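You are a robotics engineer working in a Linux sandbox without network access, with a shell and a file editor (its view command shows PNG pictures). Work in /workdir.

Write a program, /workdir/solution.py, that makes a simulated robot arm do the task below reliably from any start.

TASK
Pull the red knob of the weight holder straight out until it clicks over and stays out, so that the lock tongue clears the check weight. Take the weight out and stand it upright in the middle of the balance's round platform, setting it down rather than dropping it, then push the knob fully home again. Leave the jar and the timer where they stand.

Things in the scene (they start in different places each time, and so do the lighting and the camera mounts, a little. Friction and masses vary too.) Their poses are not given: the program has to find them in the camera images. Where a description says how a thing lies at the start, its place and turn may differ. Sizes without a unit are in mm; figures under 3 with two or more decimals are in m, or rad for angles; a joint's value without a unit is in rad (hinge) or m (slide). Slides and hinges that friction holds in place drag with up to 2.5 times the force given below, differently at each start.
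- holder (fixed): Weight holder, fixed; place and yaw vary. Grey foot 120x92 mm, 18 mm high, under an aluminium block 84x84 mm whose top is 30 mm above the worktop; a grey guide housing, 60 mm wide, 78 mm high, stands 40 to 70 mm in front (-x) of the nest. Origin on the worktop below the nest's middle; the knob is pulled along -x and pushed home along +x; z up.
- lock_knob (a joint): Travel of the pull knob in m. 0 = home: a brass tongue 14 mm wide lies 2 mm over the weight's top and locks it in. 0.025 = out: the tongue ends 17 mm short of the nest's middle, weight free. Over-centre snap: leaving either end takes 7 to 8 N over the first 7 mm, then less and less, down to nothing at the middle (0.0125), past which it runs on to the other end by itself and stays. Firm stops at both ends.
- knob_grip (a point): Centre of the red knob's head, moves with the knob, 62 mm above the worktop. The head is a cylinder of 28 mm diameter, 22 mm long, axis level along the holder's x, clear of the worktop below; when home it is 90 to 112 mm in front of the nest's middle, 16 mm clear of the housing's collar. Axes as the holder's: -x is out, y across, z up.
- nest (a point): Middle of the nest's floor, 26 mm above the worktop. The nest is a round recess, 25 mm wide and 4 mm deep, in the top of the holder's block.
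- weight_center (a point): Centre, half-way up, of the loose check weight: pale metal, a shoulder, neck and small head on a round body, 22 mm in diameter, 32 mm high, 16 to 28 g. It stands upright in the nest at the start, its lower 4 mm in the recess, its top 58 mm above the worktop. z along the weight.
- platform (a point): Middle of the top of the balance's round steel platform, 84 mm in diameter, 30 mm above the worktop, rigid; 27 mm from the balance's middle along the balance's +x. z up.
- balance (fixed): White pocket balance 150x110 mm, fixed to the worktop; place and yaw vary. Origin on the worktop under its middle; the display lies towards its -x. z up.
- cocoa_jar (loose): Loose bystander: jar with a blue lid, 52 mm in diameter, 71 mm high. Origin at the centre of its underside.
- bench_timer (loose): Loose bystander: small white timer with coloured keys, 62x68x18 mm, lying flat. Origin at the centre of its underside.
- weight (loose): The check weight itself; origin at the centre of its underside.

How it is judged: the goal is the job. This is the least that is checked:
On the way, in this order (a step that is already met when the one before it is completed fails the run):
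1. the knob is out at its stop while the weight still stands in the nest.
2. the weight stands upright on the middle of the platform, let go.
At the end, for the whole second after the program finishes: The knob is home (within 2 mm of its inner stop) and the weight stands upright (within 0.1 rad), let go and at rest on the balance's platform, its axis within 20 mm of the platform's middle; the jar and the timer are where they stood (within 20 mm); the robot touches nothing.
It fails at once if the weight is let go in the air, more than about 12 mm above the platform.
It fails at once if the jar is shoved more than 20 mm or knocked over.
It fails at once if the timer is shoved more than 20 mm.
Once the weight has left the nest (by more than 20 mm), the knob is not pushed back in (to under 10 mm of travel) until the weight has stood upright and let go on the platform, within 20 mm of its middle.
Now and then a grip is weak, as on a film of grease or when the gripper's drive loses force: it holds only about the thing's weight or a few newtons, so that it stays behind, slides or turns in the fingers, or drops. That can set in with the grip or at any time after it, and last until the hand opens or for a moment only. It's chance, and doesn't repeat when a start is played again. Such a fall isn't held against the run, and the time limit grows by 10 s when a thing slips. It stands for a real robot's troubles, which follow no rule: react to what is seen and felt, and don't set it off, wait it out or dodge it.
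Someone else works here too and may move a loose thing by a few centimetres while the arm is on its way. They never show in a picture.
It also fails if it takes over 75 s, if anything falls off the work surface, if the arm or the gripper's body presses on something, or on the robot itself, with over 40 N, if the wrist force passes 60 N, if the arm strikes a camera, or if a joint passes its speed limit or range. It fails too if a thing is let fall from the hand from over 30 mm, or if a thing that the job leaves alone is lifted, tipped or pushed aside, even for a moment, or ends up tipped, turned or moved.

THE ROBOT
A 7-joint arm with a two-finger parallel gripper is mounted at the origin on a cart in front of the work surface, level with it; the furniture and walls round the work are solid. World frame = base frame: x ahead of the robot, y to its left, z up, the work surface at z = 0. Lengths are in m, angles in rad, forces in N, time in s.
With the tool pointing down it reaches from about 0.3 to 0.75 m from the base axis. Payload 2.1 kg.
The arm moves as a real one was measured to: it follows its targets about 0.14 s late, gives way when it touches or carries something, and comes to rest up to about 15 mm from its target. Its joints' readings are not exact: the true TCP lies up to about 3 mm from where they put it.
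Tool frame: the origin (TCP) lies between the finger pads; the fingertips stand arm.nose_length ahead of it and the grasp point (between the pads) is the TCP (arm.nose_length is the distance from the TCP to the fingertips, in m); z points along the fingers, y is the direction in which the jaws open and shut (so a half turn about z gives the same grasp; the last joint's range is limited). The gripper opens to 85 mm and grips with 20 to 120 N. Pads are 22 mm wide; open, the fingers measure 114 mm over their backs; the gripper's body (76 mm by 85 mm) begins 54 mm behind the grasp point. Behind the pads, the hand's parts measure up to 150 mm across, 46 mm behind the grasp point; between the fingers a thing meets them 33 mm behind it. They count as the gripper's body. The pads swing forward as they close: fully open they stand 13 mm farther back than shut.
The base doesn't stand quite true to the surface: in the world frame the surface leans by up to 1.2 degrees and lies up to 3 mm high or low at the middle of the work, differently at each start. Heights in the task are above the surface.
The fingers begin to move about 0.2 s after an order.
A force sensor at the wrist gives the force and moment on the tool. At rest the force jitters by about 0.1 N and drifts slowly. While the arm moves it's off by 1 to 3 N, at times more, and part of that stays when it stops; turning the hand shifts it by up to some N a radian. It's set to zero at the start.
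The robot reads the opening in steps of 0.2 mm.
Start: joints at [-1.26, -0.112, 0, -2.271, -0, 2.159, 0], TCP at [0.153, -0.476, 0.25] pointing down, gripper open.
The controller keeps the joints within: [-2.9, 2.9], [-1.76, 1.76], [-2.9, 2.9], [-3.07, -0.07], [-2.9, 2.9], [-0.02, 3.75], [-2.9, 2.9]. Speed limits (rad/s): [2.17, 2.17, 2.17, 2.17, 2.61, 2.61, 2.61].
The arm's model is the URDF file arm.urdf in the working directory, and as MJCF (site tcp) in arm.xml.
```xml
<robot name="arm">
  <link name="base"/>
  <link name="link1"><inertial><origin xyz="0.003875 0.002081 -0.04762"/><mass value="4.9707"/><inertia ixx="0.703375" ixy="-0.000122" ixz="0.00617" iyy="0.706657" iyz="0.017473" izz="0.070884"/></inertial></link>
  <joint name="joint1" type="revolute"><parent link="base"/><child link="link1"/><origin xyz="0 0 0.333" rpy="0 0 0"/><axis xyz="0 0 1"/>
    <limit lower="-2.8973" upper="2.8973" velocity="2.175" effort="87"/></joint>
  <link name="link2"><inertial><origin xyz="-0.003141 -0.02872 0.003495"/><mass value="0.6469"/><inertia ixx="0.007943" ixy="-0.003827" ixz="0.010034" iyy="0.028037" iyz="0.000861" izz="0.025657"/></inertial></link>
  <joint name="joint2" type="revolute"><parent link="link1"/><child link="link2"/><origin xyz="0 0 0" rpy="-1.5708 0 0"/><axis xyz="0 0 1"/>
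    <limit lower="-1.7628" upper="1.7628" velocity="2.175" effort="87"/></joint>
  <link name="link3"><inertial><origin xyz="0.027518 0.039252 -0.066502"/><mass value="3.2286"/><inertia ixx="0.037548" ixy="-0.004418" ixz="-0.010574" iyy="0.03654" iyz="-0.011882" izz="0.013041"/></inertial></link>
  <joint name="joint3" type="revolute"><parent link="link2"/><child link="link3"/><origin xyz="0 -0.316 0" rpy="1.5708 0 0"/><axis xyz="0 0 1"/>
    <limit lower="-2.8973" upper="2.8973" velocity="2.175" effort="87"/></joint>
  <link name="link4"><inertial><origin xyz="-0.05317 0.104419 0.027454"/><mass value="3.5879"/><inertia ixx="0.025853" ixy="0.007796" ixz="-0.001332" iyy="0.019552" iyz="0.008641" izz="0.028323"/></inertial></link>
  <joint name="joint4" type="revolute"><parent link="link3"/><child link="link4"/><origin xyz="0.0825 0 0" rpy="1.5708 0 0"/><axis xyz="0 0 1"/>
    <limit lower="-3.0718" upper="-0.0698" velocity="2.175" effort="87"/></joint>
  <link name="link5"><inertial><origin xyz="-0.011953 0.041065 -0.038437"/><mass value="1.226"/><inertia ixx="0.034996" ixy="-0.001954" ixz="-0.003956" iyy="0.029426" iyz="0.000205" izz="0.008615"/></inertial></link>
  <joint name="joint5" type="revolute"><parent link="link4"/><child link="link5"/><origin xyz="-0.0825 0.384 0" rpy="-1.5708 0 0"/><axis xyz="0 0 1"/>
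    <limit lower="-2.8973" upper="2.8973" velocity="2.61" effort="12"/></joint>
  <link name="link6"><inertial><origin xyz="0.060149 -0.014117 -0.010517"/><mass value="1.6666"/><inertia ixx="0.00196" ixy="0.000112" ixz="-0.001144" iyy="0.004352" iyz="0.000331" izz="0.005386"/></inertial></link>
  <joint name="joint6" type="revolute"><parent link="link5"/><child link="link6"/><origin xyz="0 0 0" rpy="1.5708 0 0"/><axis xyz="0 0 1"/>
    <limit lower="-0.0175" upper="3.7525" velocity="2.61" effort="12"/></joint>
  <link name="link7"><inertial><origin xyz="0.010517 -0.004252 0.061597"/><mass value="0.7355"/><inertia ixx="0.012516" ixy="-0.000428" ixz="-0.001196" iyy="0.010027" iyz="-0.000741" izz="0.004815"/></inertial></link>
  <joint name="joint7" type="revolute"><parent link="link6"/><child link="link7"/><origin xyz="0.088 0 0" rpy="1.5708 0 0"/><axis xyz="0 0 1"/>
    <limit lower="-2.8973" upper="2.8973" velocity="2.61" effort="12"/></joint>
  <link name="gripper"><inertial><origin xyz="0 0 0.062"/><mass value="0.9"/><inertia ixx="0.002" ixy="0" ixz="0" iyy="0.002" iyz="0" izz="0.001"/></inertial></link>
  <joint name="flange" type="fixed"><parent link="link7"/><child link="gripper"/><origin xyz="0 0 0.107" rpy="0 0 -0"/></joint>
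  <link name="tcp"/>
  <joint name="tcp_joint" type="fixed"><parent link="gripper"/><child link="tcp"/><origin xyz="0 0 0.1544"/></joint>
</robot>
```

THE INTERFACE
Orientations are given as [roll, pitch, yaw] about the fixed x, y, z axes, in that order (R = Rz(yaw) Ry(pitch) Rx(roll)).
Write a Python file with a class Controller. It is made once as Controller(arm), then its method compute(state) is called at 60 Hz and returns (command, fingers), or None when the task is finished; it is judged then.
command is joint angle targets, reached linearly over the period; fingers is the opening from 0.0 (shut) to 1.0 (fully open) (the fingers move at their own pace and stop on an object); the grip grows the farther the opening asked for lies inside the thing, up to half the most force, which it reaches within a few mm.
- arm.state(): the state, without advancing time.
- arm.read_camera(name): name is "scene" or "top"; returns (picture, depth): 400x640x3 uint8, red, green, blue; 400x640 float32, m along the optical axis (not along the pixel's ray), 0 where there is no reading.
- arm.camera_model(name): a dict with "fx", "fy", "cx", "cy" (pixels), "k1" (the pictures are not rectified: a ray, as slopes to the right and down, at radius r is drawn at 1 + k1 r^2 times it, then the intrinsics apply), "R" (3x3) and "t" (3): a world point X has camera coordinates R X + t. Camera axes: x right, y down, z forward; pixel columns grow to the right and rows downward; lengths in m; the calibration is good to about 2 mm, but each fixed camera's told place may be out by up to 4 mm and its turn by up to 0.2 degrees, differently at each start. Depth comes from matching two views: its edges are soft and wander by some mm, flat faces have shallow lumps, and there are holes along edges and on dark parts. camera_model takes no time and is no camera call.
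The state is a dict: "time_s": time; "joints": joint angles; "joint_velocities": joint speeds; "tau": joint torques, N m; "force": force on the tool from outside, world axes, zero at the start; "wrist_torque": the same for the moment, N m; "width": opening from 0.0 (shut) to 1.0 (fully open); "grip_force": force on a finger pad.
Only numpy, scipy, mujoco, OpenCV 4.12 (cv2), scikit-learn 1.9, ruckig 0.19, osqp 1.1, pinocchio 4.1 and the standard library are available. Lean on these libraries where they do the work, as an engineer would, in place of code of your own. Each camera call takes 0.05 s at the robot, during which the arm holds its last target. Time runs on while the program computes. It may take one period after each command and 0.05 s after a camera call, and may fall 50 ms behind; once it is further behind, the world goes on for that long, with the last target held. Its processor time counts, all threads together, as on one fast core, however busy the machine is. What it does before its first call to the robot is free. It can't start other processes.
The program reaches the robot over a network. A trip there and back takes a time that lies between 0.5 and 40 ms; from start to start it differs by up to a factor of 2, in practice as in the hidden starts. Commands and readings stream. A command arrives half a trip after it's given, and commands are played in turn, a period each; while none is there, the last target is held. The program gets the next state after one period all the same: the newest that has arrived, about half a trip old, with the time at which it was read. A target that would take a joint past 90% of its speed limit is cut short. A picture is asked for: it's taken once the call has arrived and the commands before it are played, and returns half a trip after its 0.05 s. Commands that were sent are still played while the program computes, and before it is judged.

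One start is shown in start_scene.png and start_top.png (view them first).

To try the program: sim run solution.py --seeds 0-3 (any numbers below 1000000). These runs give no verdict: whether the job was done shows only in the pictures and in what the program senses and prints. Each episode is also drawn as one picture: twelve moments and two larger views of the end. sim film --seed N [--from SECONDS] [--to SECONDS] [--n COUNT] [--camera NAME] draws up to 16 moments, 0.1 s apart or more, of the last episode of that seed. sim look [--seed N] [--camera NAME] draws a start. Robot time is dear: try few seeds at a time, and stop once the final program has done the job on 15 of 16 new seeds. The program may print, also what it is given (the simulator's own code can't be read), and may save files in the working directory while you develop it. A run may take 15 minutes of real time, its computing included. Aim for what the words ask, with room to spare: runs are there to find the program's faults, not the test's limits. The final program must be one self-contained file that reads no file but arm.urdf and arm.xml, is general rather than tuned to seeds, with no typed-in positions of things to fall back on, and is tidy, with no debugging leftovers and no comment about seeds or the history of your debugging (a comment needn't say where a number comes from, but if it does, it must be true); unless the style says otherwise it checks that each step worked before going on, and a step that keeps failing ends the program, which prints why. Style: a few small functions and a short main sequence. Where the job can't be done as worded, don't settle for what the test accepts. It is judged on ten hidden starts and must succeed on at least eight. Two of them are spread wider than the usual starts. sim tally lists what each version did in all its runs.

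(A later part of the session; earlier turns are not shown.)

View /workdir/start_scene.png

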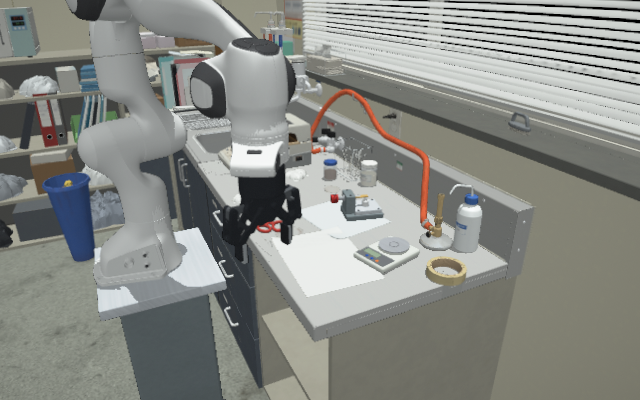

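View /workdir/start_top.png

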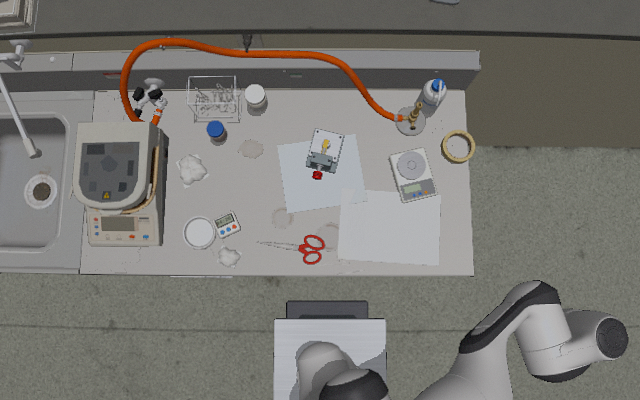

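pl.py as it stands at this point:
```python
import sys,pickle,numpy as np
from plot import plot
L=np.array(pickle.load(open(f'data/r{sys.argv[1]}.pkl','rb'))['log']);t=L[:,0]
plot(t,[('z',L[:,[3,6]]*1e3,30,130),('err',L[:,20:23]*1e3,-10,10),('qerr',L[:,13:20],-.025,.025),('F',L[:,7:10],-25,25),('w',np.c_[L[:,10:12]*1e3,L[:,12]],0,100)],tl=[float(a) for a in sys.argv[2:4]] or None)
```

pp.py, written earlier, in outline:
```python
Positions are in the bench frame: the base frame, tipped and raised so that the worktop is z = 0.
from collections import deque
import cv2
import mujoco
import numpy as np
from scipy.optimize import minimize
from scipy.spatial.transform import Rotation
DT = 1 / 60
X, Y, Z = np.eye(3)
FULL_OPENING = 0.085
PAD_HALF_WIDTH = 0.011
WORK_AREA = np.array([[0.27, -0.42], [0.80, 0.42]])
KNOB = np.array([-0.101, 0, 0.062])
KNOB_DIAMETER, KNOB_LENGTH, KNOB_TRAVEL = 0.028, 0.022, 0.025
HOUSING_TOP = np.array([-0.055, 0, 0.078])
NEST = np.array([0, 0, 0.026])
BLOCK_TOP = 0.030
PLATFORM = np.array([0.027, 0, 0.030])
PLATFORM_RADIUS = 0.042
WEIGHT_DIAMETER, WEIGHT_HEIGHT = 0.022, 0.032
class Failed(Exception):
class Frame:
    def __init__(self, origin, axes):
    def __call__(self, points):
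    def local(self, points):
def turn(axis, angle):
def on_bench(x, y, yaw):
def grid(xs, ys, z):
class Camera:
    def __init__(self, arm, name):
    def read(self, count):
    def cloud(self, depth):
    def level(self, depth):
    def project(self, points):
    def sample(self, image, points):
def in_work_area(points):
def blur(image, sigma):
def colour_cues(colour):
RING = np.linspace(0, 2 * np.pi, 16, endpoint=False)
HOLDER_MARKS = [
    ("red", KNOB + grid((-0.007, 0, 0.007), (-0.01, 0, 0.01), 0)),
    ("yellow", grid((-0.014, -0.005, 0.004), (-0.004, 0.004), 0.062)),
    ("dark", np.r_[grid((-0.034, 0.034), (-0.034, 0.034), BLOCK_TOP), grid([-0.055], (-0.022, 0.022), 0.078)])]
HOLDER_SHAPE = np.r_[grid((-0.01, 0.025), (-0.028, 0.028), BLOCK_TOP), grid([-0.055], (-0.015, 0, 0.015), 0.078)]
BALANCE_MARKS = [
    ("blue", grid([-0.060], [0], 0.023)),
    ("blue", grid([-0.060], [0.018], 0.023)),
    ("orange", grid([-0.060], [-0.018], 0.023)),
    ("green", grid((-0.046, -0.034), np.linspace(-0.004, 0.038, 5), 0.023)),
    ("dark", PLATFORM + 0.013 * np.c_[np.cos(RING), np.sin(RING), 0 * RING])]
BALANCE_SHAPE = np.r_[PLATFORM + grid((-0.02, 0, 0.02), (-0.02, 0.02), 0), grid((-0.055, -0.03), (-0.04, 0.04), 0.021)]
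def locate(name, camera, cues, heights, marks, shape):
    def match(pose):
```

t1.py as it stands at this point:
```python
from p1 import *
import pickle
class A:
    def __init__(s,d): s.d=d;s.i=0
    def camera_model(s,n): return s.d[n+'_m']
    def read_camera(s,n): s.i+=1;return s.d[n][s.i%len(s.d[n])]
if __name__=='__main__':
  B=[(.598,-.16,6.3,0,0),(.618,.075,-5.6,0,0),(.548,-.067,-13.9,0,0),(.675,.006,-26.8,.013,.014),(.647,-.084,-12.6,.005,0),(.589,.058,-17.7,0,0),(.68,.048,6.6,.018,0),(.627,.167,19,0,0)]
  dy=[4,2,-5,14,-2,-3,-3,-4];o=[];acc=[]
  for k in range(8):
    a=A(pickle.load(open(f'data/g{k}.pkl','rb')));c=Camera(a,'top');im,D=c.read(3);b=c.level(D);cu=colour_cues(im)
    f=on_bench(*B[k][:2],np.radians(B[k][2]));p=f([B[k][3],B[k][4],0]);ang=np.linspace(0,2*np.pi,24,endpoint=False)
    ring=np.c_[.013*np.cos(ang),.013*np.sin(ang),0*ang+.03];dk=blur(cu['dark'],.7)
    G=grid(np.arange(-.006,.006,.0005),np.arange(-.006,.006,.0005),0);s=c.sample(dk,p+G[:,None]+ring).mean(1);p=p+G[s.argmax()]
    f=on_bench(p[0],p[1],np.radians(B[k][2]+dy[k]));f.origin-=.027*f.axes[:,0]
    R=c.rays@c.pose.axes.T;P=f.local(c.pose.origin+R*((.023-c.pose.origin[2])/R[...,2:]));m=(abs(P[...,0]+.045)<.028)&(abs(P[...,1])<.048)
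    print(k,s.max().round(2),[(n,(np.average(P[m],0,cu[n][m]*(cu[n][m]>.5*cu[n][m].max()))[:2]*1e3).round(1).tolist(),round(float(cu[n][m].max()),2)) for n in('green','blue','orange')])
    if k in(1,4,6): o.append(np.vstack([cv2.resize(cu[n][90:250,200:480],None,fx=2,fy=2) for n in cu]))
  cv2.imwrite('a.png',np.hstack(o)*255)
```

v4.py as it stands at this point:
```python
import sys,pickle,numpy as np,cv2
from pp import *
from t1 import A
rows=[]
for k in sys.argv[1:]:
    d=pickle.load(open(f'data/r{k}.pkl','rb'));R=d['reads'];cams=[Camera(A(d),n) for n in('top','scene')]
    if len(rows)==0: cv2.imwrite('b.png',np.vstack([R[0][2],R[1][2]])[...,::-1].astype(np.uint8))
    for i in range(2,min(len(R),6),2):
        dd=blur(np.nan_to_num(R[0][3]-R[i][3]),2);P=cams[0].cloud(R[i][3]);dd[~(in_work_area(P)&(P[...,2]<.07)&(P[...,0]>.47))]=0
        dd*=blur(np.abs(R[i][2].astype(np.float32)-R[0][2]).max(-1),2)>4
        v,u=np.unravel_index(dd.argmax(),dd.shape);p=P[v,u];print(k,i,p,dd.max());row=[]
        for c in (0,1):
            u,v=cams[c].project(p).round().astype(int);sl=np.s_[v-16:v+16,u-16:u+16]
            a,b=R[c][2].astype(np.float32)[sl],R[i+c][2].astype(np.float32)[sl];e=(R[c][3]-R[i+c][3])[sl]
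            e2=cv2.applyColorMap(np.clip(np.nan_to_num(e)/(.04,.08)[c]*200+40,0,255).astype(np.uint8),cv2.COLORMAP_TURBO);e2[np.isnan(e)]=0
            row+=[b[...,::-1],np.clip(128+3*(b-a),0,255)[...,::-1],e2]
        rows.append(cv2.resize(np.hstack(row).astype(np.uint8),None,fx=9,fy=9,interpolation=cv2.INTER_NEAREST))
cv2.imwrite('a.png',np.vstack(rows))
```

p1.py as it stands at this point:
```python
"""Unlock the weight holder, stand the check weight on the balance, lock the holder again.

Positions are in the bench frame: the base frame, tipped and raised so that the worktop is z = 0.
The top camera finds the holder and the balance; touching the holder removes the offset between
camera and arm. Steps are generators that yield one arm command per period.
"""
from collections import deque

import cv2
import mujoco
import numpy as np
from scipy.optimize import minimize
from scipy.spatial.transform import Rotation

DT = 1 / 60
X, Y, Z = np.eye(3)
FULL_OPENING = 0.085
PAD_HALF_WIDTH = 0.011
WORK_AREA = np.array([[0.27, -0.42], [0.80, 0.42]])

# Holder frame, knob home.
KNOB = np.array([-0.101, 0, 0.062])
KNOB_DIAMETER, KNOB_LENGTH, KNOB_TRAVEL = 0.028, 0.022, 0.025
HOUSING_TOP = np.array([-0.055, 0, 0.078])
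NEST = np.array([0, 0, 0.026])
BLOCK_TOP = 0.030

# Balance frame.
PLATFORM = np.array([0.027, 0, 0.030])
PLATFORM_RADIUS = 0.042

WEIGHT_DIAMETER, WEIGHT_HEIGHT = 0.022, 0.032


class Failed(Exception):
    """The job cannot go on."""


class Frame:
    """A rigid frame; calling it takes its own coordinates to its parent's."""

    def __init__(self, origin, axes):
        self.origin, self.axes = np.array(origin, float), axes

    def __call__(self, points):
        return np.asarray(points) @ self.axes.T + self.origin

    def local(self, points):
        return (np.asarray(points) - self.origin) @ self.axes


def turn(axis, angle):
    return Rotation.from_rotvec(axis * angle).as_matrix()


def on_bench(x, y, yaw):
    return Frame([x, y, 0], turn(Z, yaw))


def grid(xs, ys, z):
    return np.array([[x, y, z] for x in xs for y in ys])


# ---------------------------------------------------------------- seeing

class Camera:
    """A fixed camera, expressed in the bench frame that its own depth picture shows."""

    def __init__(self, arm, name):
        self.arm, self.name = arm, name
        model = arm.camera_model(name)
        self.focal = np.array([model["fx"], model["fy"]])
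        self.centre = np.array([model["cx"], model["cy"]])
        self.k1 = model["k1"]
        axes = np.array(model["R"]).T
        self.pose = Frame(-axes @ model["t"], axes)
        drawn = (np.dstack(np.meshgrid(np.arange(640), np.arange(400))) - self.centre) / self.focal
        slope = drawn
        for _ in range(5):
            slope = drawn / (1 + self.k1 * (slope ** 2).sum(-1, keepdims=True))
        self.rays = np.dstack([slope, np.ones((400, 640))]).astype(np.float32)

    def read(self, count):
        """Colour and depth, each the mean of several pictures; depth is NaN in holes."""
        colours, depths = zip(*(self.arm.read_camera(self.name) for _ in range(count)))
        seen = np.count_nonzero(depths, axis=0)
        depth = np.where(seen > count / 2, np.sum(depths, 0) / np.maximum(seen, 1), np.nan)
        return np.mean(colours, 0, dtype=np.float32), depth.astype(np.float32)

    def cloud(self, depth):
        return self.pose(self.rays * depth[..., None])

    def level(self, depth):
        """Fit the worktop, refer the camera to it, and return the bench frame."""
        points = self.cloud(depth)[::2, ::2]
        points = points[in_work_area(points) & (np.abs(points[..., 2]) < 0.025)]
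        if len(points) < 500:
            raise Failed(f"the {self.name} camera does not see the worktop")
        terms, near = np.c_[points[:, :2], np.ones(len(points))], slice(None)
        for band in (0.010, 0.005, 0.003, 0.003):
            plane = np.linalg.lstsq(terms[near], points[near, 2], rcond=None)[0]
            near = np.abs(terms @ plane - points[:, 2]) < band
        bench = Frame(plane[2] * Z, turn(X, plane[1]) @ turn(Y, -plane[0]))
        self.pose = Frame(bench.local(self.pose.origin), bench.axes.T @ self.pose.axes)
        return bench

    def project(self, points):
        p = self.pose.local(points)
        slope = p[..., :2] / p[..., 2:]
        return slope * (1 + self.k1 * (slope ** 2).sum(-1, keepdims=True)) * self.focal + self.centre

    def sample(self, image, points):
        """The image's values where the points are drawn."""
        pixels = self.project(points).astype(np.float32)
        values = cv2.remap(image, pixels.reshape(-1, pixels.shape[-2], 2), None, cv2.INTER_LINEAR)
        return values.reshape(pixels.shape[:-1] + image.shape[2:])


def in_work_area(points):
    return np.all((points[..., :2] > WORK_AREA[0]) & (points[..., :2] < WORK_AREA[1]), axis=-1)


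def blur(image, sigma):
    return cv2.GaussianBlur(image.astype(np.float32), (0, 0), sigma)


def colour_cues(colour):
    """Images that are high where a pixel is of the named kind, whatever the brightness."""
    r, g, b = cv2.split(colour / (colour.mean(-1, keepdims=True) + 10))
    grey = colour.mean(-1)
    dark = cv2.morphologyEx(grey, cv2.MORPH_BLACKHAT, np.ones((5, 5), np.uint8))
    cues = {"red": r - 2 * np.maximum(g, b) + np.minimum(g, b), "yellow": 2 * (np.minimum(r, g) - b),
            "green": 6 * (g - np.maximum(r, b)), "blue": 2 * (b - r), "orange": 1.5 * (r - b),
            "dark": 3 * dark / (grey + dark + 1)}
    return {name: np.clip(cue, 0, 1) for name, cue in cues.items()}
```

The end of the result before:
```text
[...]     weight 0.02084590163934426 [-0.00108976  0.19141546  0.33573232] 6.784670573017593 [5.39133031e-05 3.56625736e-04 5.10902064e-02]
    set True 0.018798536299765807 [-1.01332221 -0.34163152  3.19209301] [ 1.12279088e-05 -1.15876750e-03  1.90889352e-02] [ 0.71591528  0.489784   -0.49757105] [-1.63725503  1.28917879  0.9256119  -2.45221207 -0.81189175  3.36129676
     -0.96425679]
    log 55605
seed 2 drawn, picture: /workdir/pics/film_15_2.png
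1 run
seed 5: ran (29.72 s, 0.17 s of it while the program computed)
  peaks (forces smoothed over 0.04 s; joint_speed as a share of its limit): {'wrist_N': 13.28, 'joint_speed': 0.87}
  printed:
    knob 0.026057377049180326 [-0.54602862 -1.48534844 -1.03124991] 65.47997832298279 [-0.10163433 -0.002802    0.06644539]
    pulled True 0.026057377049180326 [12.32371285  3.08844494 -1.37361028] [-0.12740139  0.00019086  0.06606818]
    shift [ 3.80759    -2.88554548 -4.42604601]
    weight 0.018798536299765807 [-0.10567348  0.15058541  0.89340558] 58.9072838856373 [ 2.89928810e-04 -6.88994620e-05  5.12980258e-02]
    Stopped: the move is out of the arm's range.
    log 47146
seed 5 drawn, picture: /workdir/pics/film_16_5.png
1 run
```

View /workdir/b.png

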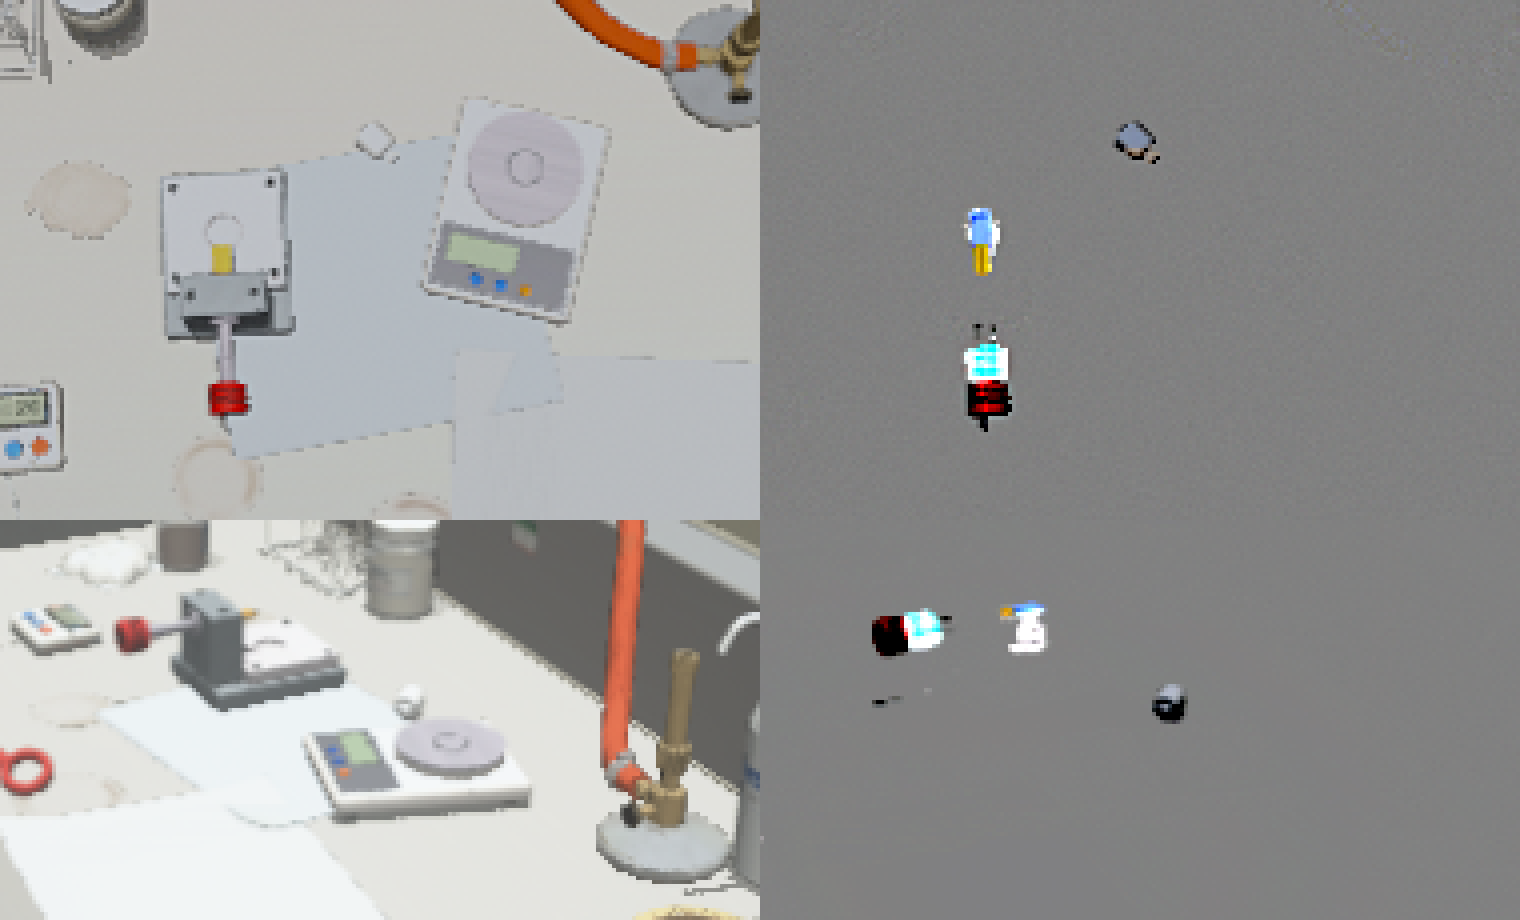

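```bash
cd /workdir; python3 pl.py 55605 18 40; cp a.png c.png; sed -i 's/(P\[...,0\]>.47)/(P[...,0]>.5)/' v4.py; python3 v4.py 55605 46774
cat p1.py p2.py p3.py > pp.py; cat > t3.py <<'E'
from pp import *
class Arm:
    nose_length=.019
    def state(s): return dict(joints=np.array([-1.26,-.112,0,-2.271,0,2.159,0]),force=np.zeros(3),joint_velocities=np.zeros(7),width=1.)
def path(h,goal,att):
    Q=[]
    for _ in h.move(goal,att): h.state['joints']=h.plan[0];Q.append(h.plan[-1])
    return np.array(Q)
for r in (.5,.6,.7,.76):
  for az,az2 in ((90,-90),(105,-105),(-105,105),(120,-120),(75,-75)):
    h=Hand(Arm());p=np.array([r,0,.07]);path(h,p,turn(X,np.pi))
    A=turn(Z,np.radians(az-180))@turn(Y,-np.pi/4)@turn(X,np.pi);B=turn(Z,np.radians(az2))@turn(Y,np.pi/4)@turn(X,np.pi)
    try:
        Q=path(h,p,A);Q2=path(h,p,B);Q3=path(h,p,turn(X,np.pi));print(r,az,Q[-1].round(1),Q2[-1].round(1),(np.abs(np.diff(np.r_[Q,Q2,Q3],axis=0)).max()*60).round(2),Q3[-1].round(1))
    except Failed: print(r,az,'fail',h.plan[-1].round(1))
E
python3 t3.py
```

View /workdir/c.png

View /workdir/a.png

```text
55605 2 [ 0.55710342 -0.07260584  0.04301579] 0.012735172
55605 4 [ 0.5568291  -0.07251912  0.04433437] 0.012894035
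46774 2 [0.50076375 0.11629059 0.03796772] 0.015076652
0.5 90 [ 0.4  0.4 -0.1 -2.2 -0.9  2.1  2.5] [-0.4  0.4  0.1 -2.2  0.9  2.1  0.6] 2.75 [-0.   0.2  0.  -2.4 -0.   2.6  0. ]
0.5 105 [ 0.4  0.3 -0.1 -2.3 -1.1  2.3  2.5] [-0.4  0.3  0.2 -2.3  1.1  2.3  0.7] 3.49 [-0.   0.2  0.  -2.4 -0.   2.6  0. ]
0.5 -105 [-0.4  0.3  0.1 -2.3  1.1  2.3 -2.5] [ 0.4  0.3 -0.1 -2.3 -1.1  2.3 -0.7] 3.49 [ 0.   0.2 -0.  -2.4  0.   2.6 -0. ]
0.5 120 [ 0.3  0.3 -0.1 -2.4 -1.4  2.4  2.5] [-0.5  0.3  0.3 -2.4  1.4  2.4  0.6] 4.18 [ 0.   0.2 -0.  -2.4  0.   2.6 -0. ]
0.5 75 [ 0.3  0.5 -0.1 -2.  -0.7  2.   2.6] [-0.4  0.5  0.1 -2.   0.7  2.   0.6] 2.47 [-0.   0.2  0.  -2.4 -0.   2.6  0. ]
0.6 90 [ 0.4  0.6 -0.2 -1.8 -0.8  2.1  2.3] [-0.5  0.6  0.2 -1.9  0.7  2.1  0.8] 2.36 [-0.   0.4  0.  -2.  -0.   2.5  0. ]
0.6 105 [ 0.5  0.5 -0.2 -2.  -1.   2.3  2.3] [-0.5  0.5  0.3 -2.   0.9  2.3  0.9] 2.73 [-0.   0.4  0.  -2.  -0.   2.5  0. ]
0.6 -105 [-0.6  0.6  0.4 -2.   0.9  2.3 -2.3] [ 0.5  0.5 -0.3 -2.  -0.9  2.3 -0.8] 2.69 [ 0.   0.4 -0.  -2.   0.   2.5 -0. ]
0.6 120 [ 0.5  0.5 -0.4 -2.2 -1.2  2.5  2.3] [-0.7  0.5  0.5 -2.2  1.1  2.6  0.9] 3.23 [-0.   0.4  0.  -2.  -0.   2.5  0. ]
0.6 75 [ 0.4  0.7 -0.1 -1.6 -0.6  1.9  2.4] [-0.4  0.7  0.2 -1.7  0.6  1.9  0.8] 2.1 [-0.   0.4  0.  -2.  -0.   2.5  0. ]
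0.7 90 [ 0.4  0.9 -0.2 -1.4 -0.6  2.   2.1] [-0.4  0.9  0.3 -1.4  0.6  2.   1. ] 2.06 [-0.   0.7  0.  -1.6 -0.   2.3  0. ]
0.7 105 [ 0.5  0.8 -0.3 -1.6 -0.8  2.3  2.1] [-0.5  0.8  0.3 -1.6  0.8  2.2  1.1] 2.29 [-0.   0.7  0.  -1.6 -0.   2.3  0. ]
0.7 -105 [-0.6  0.8  0.4 -1.6  0.7  2.3 -2. ] [ 0.4  0.8 -0.3 -1.6 -0.8  2.2 -1.1] 2.27 [-0.   0.7  0.  -1.6 -0.   2.3  0. ]
0.7 120 [ 0.6  0.7 -0.5 -1.8 -0.8  2.6  2. ] [-0.5  0.7  0.4 -1.8  0.9  2.5  1.1] 2.54 [ 0.   0.7 -0.  -1.6  0.   2.3 -0. ]
0.7 75 [ 0.3  1.1 -0.2 -1.  -0.5  1.7  2.2] [-0.4  1.1  0.2 -1.   0.5  1.7  0.9] 1.87 [-0.   0.7  0.  -1.6 -0.   2.3  0. ]
0.76 90 fail [-0.1  1.5  0.1 -0.1  0.   1.5  0.4]
0.76 105 [ 0.4  1.  -0.3 -1.3 -0.7  2.2  1.9] [-0.4  1.   0.3 -1.3  0.7  2.2  1.2] 2.11 [ 0.   0.9 -0.  -1.2  0.   2.1 -0. ]
0.76 -105 [-0.5  1.   0.4 -1.3  0.6  2.2 -1.9] [ 0.4  1.  -0.3 -1.3 -0.7  2.2 -1.2] 2.12 [-0.   0.9  0.  -1.2 -0.   2.1  0. ]
0.76 120 [ 0.5  0.9 -0.5 -1.6 -0.7  2.5  1.8] [-0.4  0.8  0.4 -1.6  0.8  2.5  1.2] 2.31 [ 0.   0.9 -0.  -1.2  0.   2.1 -0. ]
0.76 75 fail [ 0.3  1.6 -0.5 -0.2 -0.2  1.4  1.9]
```

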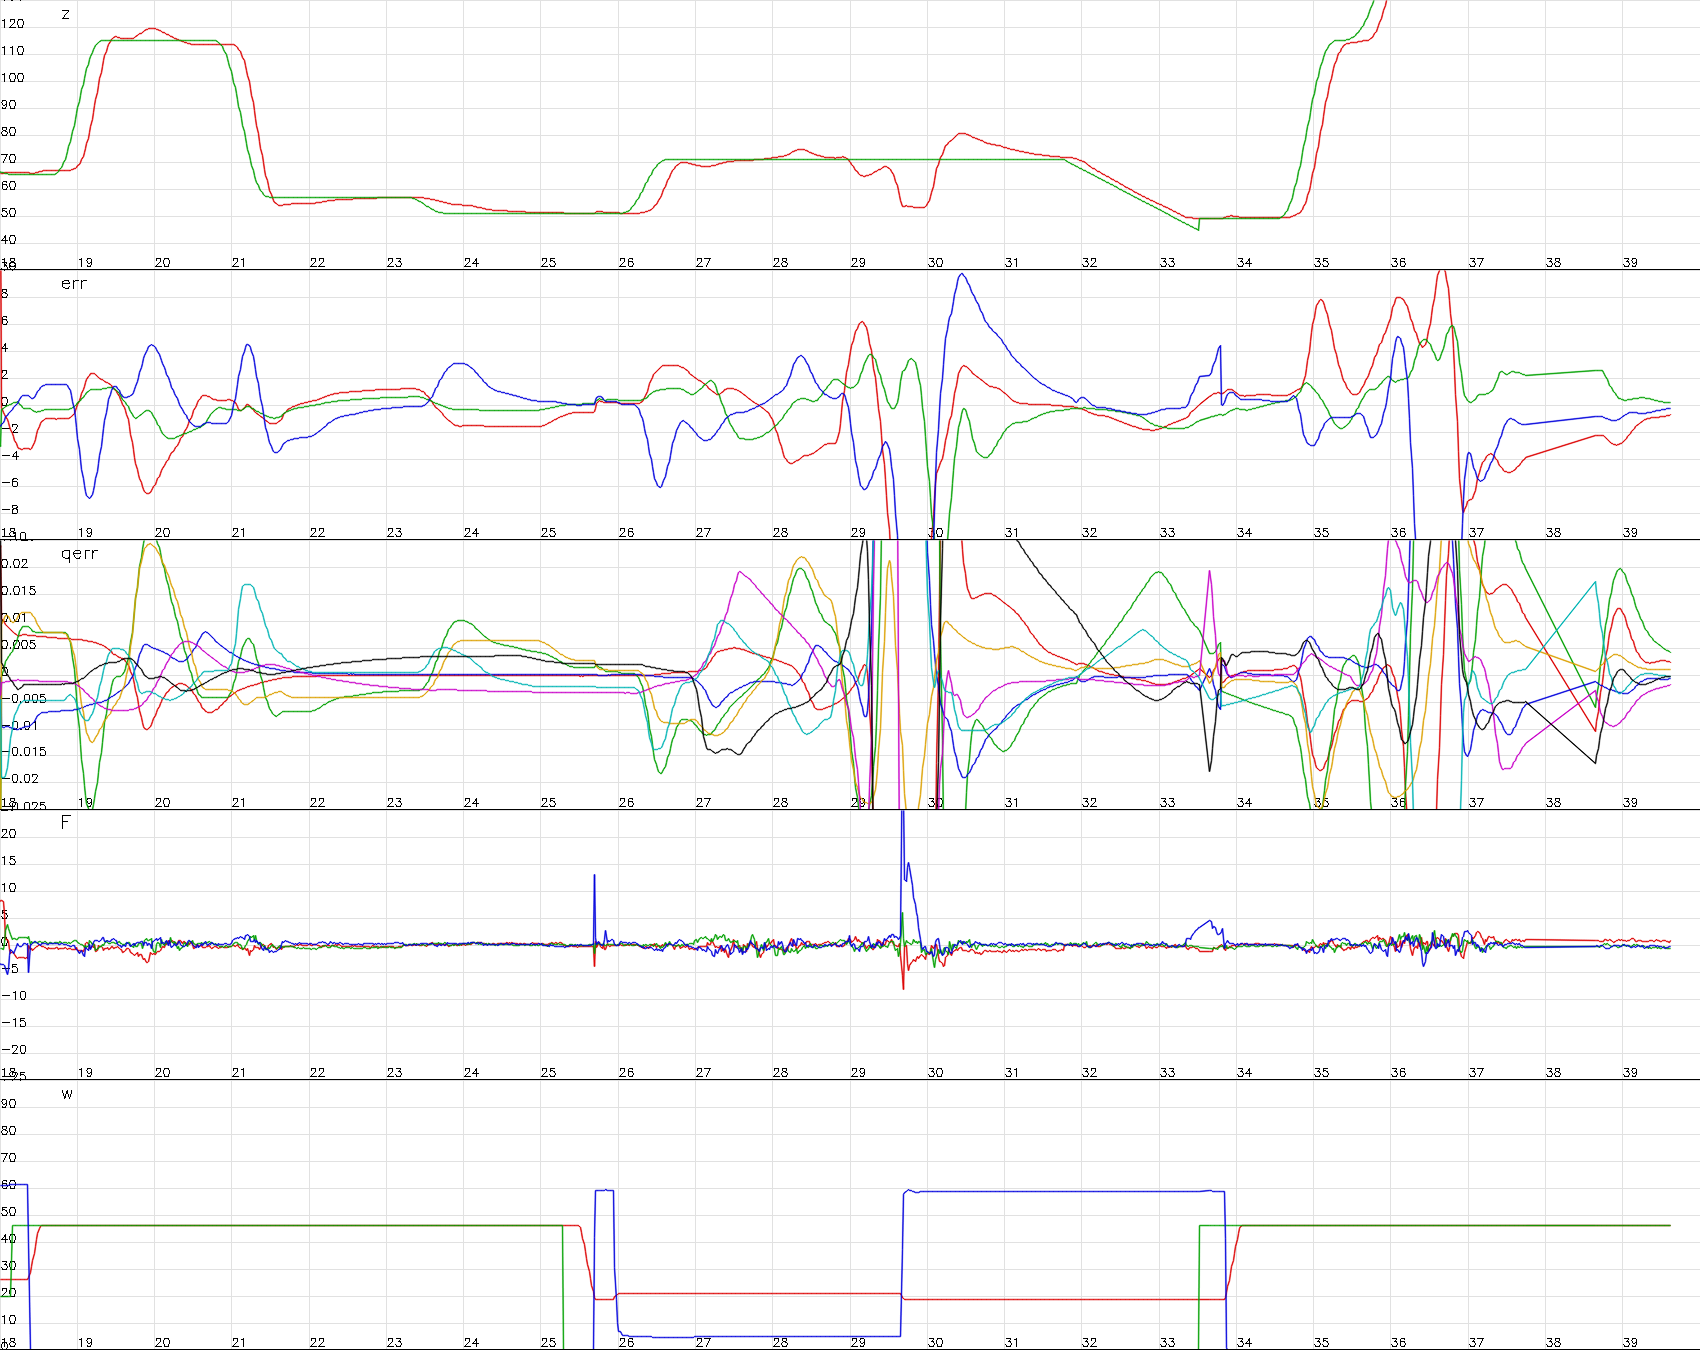

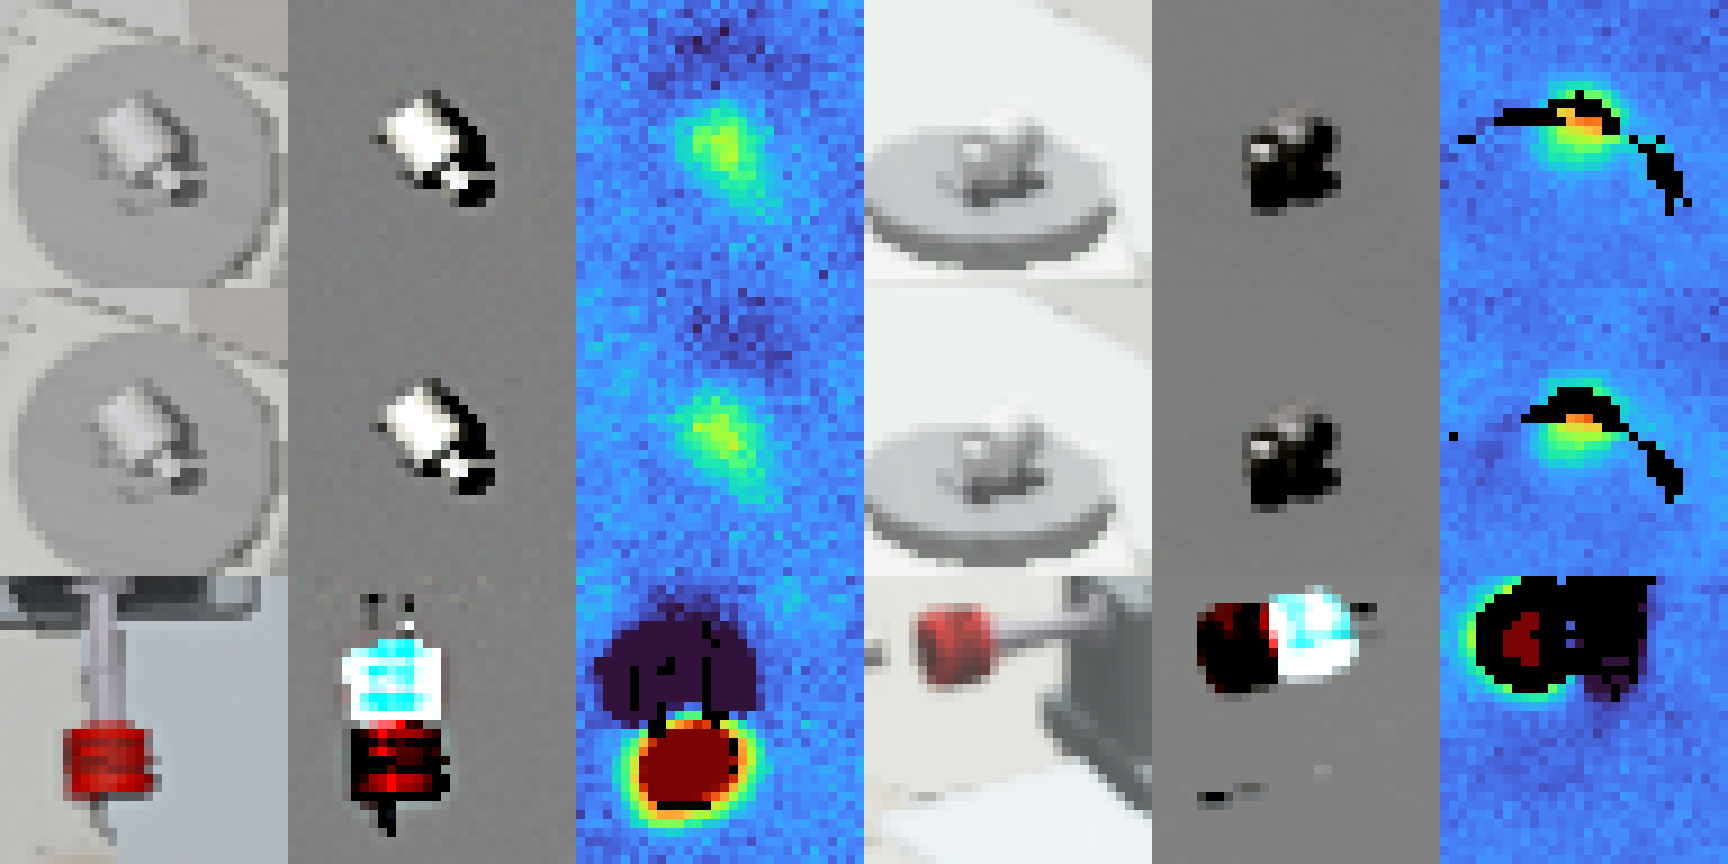

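```bash
cd /workdir; cat > p2b.py <<'E'


def outline(camera, corners, margin):
    """Mask of the pixels on which a convex solid is drawn, grown by a margin in pixels."""
    mask = np.zeros(camera.rays.shape[:2], np.uint8)
    cv2.fillConvexPoly(mask, cv2.convexHull(camera.project(corners).round().astype(np.int32)), 1)
    return cv2.dilate(mask, np.ones((2 * margin + 1,) * 2, np.uint8))


def box(xs, ys, zs):
    return np.concatenate([grid(xs, ys, z) for z in zs])


def silhouette(camera, pixels, centres, axis):
    """How far each pixel is covered by the weight, for each of several places of its centre."""
    middle = centres.mean(0)
    scale = camera.focal[0] / camera.pose.local(middle)[2]
    sight = (middle - camera.pose.origin) / np.linalg.norm(middle - camera.pose.origin)
    drawn = (camera.project(middle + 0.01 * axis) - camera.project(middle)) / 0.01
    stretch = np.linalg.norm(drawn) + 1e-9
    offset = pixels - camera.project(centres)[:, None]
    along, across = offset @ drawn / stretch, np.abs(offset @ [-drawn[1], drawn[0]]) / stretch
    inside = -np.inf
    for low, high, radius in WEIGHT_PROFILE:
        bulge = abs(axis @ sight) * np.sqrt(np.maximum((radius * scale) ** 2 - across ** 2, 0))
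        lengthwise = np.minimum(along - low * stretch, high * stretch - along) + bulge
        inside = np.maximum(inside, np.minimum(radius * scale - across, lengthwise))
    return np.clip(inside + 0.5, 0, 1)


class Scene:
    """The two fixtures, and the weight, which is found by what has changed since the first look."""

    def __init__(self, arm):
        self.top, self.side = Camera(arm, "top"), Camera(arm, "scene")
        (colour, depth), (side_colour, self.side_depth) = self.top.read(6), self.side.read(3)
        self.bench = self.top.level(depth)
        self.side.refer_to(self.bench)
        self.cloud = self.top.cloud(depth)
        cues, heights = colour_cues(colour), np.nan_to_num(self.cloud[..., 2]).astype(np.float32)
        self.holder = locate("holder", self.top, cues, heights, HOLDER_MARKS, HOLDER_SHAPE)
        self.balance = locate("balance", self.top, cues, heights, BALANCE_MARKS, BALANCE_SHAPE)
        self.platform = self.balance(PLATFORM)
        self.align_side_camera(colour_cues(side_colour))

        # The first look, with the weight and the tongue over it painted out.
        locked = self.holder(box((-0.017, 0.012), (-0.012, 0.012), (NEST[2], 0.064)))
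        self.empty = [cv2.inpaint(image.round().astype(np.uint8), outline(camera, locked, 1), 3, cv2.INPAINT_TELEA)
                      for camera, image in ((self.top, colour), (self.side, side_colour))]
        self.empty_heights = np.where(outline(self.top, locked, 3), BLOCK_TOP, self.cloud[..., 2])

    def align_side_camera(self, cues):
        """Shift the side camera's picture so that the fixtures' colours lie where the top camera found them."""
        marks = [(blur(cues[cue], 0.9), frame(points))
                 for frame, listed in ((self.holder, HOLDER_MARKS), (self.balance, BALANCE_MARKS))
                 for cue, points in listed if cue != "dark"]
        told = self.side.centre

        def mismatch(shift):
            self.side.centre = told + shift
            return -sum(self.side.sample(image, points).mean() for image, points in marks)

        self.side.centre = told + brute(mismatch, [(-6, 6)] * 2, Ns=13)

    def knob_is_out(self):
        red = colour_cues(self.side.read(1)[0])["red"]
        home, out = (self.side.sample(red, self.holder(HOLDER_MARKS[0][1] - travel * X)).mean()
                     for travel in (0, KNOB_TRAVEL))
        if max(home, out) < 0.2:
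            raise Failed("cannot see the knob")
        return out > home

    def ground(self, points):
        """Height of the fixtures, or of the worktop, at the points."""
        height = np.zeros(np.shape(points)[:-1])
        for frame, solids in ((self.holder, HOLDER_SOLIDS), (self.balance, BALANCE_SOLIDS)):
            x, y, _ = np.moveaxis(frame.local(points), -1, 0)
            for back, front, half_width, top in solids:
                height = np.where((back < x) & (x < front) & (np.abs(y) < half_width), top, height)
        return np.where(apart(points, self.platform) < PLATFORM_RADIUS, PLATFORM[2], height)

    def find_weight(self):
        """The weight as it is now. The arm must be at the lookout."""
        (colour, depth), (side_colour, _) = self.top.read(6), self.side.read(3)
        self.cloud = self.top.cloud(depth)
        evidence = [self.evidence(camera, now - before) for camera, now, before
                    in zip((self.top, self.side), (colour, side_colour), self.empty)]
        fits = [self.fit_weight(spot, evidence) for spot in self.new_bumps(evidence[0])]
        if not fits or max(score for score, _ in fits) < 8:
            raise Failed("cannot find the weight")
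        return max(fits, key=lambda fit: fit[0])[1]

    def evidence(self, camera, change):
        """Per pixel, how much speaks for the weight. A darker pixel may be only its shadow."""
        changed = np.clip((np.abs(change).max(-1) - 3) / 5, 0, 1)
        votes = changed * np.where(change.max(-1) > 3, 1.0, 0.5) - 0.7 * (1 - changed)
        for part in (box((-0.138, -0.070), (-0.014, 0.014), (0.048, 0.076)),
                     box((-0.040, -0.017), (-0.007, 0.007), (0.058, 0.066))):
            votes[outline(camera, self.holder(part), 1) > 0] = 0
        return votes

    def new_bumps(self, votes):
        """Places where something of the weight's size has appeared in the top camera's depth."""
        rise = np.nan_to_num(self.cloud[..., 2] - self.empty_heights)
        rise = blur(np.where(in_work_area(self.cloud) & (votes != 0), rise, 0), 1.5)
        count, labels, stats, _ = cv2.connectedComponentsWithStats((rise > 0.007).astype(np.uint8))
        changed, spots = blur(votes > 0, 1.5), []
        for label in range(1, count):
            if stats[label, cv2.CC_STAT_AREA] >= 8 and stats[label, 2:4].max() <= 17:
                patch = labels == label
                if changed[patch].mean() > 0.35 and rise[patch].max() < 0.035:
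                    spots.append(np.nanmean(self.cloud[patch], 0))
        return spots

    def fit_weight(self, spot, evidence):
        """The best-matching weight near a spot, standing or lying, and its score."""
        views = []
        for camera, votes in zip((self.top, self.side), evidence):
            pixels = camera.project(spot).round().astype(int) + grid(range(-13, 14), range(-13, 14), 0)[:, :2]
            u, v = np.clip(pixels, 0, [639, 399]).T
            hidden = camera is self.side and self.side_depth[v, u] < camera.pose.local(spot)[2] - 0.035
            views.append((camera, pixels, np.where(hidden, 0, votes[v, u])))

        def best(around, step, axes):
            centres = around + step * grid(range(-4, 5), range(-4, 5), 0)
            centres[:, 2] = self.ground(centres) + WEIGHT_RADIUS
            centres[apart(centres, self.holder.origin) < 0.003, 2] = NEST[2] + WEIGHT_RADIUS
            scores = np.array([sum(silhouette(camera, pixels, centres, axis) @ votes for camera, pixels, votes in views)
                               for axis in axes]) - (apart(centres, spot) / 0.005) ** 2
            a, c = np.unravel_index(scores.argmax(), scores.shape)
            return scores[a, c], Weight(centres[c], axes[a])

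        standing = best(best(spot, 0.0025, [Z])[1].centre, 0.0006, [Z])
        rough = best(spot, 0.002, [turn(Z, yaw) @ X for yaw in np.radians(range(0, 360, 20))])[1]
        lying = best(rough.centre, 0.0006, [turn(Z, yaw) @ rough.axis for yaw in np.radians(range(-15, 16, 5))])
        print('   fit', spot.round(3), round(standing[0],1), standing[1].centre.round(4), round(lying[0],1), lying[1].centre.round(4), np.degrees(np.arctan2(*lying[1].axis[1::-1])).round())
        return standing if standing[0] >= lying[0] else lying
E
python3 - <<'E'
s=open('p1.py').read()
s=s.replace("from collections import deque","from collections import deque, namedtuple").replace("import minimize","import brute, minimize")
s=s.replace('''BLOCK_TOP = 0.030
''','''BLOCK_TOP = 0.030
# Foot, block, housing, knob and tongue when out: from x, to x, half width, top.
HOLDER_SOLIDS = [(-0.076, 0.044, 0.046, 0.018), (-0.042, 0.042, 0.042, BLOCK_TOP), (-0.070, -0.040, 0.030, 0.078),
                 (-0.137, -0.070, 0.014, 0.076), (-0.040, -0.017, 0.007, 0.066)]
''')
s=s.replace('''PLATFORM_RADIUS = 0.042

WEIGHT_DIAMETER, WEIGHT_HEIGHT = 0.022, 0.032
''','''PLATFORM_RADIUS = 0.042
BALANCE_SOLIDS = [(-0.075, 0.075, 0.055, 0.022)]

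# The weight's centre is taken one radius above its underside, so that it is equally high
# standing or lying; its axis points to the head. Body, neck and head: from, to, radius.
Weight = namedtuple("Weight", "centre axis")
WEIGHT_RADIUS = 0.011
WEIGHT_PROFILE = [(-0.011, 0.010, WEIGHT_RADIUS), (0.010, 0.016, 0.0045), (0.016, 0.021, 0.006)]
''')
s=s.replace('''        self.pose = Frame(bench.local(self.pose.origin), bench.axes.T @ self.pose.axes)
        return bench
''','''        self.refer_to(bench)
        return bench

    def refer_to(self, bench):
        self.pose = Frame(bench.local(self.pose.origin), bench.axes.T @ self.pose.axes)
''').replace('"""A fixed camera, expressed in the bench frame that its own depth picture shows."""','"""A fixed camera: pictures, projection and point clouds."""')
s=s.replace('''def grid(xs''','''def apart(points, point):
    """Level distance."""
    return np.linalg.norm((points - point)[..., :2], axis=-1)


def grid(xs''')
open('p1.py','w').write(s)
E
cat p1.py p2.py p2b.py p3.py > pp.py
cat > t4.py <<'E'
import sys,pickle,time,pp
from pp import *
from t1 import A
rows=[]
for k in sys.argv[1:]:
    d=pickle.load(open(f'data/r{k}.pkl','rb'));R=d['reads']
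    idx=[i for i in range(len(R)-1) if R[i][0]=='top'];it=iter([R[j] for i in idx for j in (i,i+1)])
    def rd(c,n):
        r=next(it);c.last=r[2].astype(np.float32);return c.last,r[3]
    Camera.read=rd
    t=time.time();S=Scene(A(d));print(k,'shift',(S.side.centre-[d['scene_m']['cx'],d['scene_m']['cy']]).round(1),'platform',S.platform.round(4),'nest',S.holder.origin.round(4),round(time.time()-t,2))
    for i in idx[1:]:
        t=time.time()
        try: w=S.find_weight()
        except Failed as e: print(e);continue
        row=[];print('   t',round(time.time()-t,2))
        for c,e in zip((S.top,S.side),S.empty):
            u,v=c.project(w.centre).round().astype(int);sl=np.s_[v-12:v+12,u-12:u+12];up=lambda x:cv2.resize(x,None,fx=7,fy=7,interpolation=0)
            px=(np.dstack(np.meshgrid(np.arange(168),np.arange(168)))+.5)/7-.5+[u-12,v-12]
            m=(silhouette(c,px.reshape(-1,2),w.centre[None],w.axis).reshape(168,168)>.5).astype(np.uint8)
            b=up(np.clip(128+3*(c.last-e),0,255).astype(np.uint8)[sl][...,::-1]);cv2.drawContours(b,cv2.findContours(m,0,1)[0],-1,(0,0,255));row+=[up(c.last[sl][...,::-1].astype(np.uint8)),b]
        rows.append(np.hstack(row))
if len(rows)%2: rows.append(0*rows[0])
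cv2.imwrite('a.png',np.vstack([np.hstack(rows[i:i+2]) for i in range(0,len(rows),2)]))
E
python3 t4.py 20418 51109 55605 46774
```

View /workdir/a.png

```text
20418 shift [-0.   1.3] platform [0.6987 0.0474 0.03  ] nest [ 0.5506 -0.1416  0.    ] 0.23
   fit [0.697 0.048 0.043] 45.0 [0.6961 0.0475 0.041 ] 35.1 [0.6961 0.0475 0.041 ] -165.0
   t 0.14
   fit [0.72  0.049 0.042] 43.3 [0.7138 0.047  0.041 ] 29.2 [0.7147 0.0489 0.041 ] -120.0
   t 0.13
   fit [0.719 0.049 0.042] 43.4 [0.7135 0.0472 0.041 ] 29.5 [0.7171 0.0483 0.041 ] -160.0
   t 0.13
51109 shift [-0.8 -1.5] platform [ 0.5989 -0.1584  0.03  ] nest [0.573  0.2303 0.    ] 0.22
   fit [0.587 0.036 0.012] 52.1 [0.5857 0.0365 0.011 ] 41.7 [0.5856 0.0359 0.011 ] -115.0
   t 0.14
   fit [0.609 0.039 0.014] 54.2 [0.6056 0.0373 0.011 ] 42.4 [0.6059 0.0366 0.011 ] 50.0
   t 0.13
   fit [0.609 0.038 0.014] 53.8 [0.6056 0.0377 0.011 ] 41.6 [0.6059 0.0363 0.011 ] 50.0
   t 0.14
55605 shift [-1.7  1.2] platform [ 0.5525 -0.07    0.03  ] nest [0.5357 0.2062 0.    ] 0.24
   fit [ 0.556 -0.073  0.037] 65.7 [ 0.557  -0.0732  0.041 ] 85.2 [ 0.5578 -0.0726  0.041 ] -150.0
   t 0.14
   fit [ 0.557 -0.072  0.037] 65.7 [ 0.5569 -0.0734  0.041 ] 85.7 [ 0.5577 -0.0721  0.041 ] -150.0
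   t 0.13
46774 shift [ 0.  -1.5] platform [ 0.6517 -0.0875  0.03  ] nest [0.6119 0.1307 0.    ] 0.22
   fit [0.68  0.02  0.007] 71.3 [0.6801 0.0188 0.011 ] 80.2 [0.6795 0.0201 0.011 ] -135.0
   t 0.13
```

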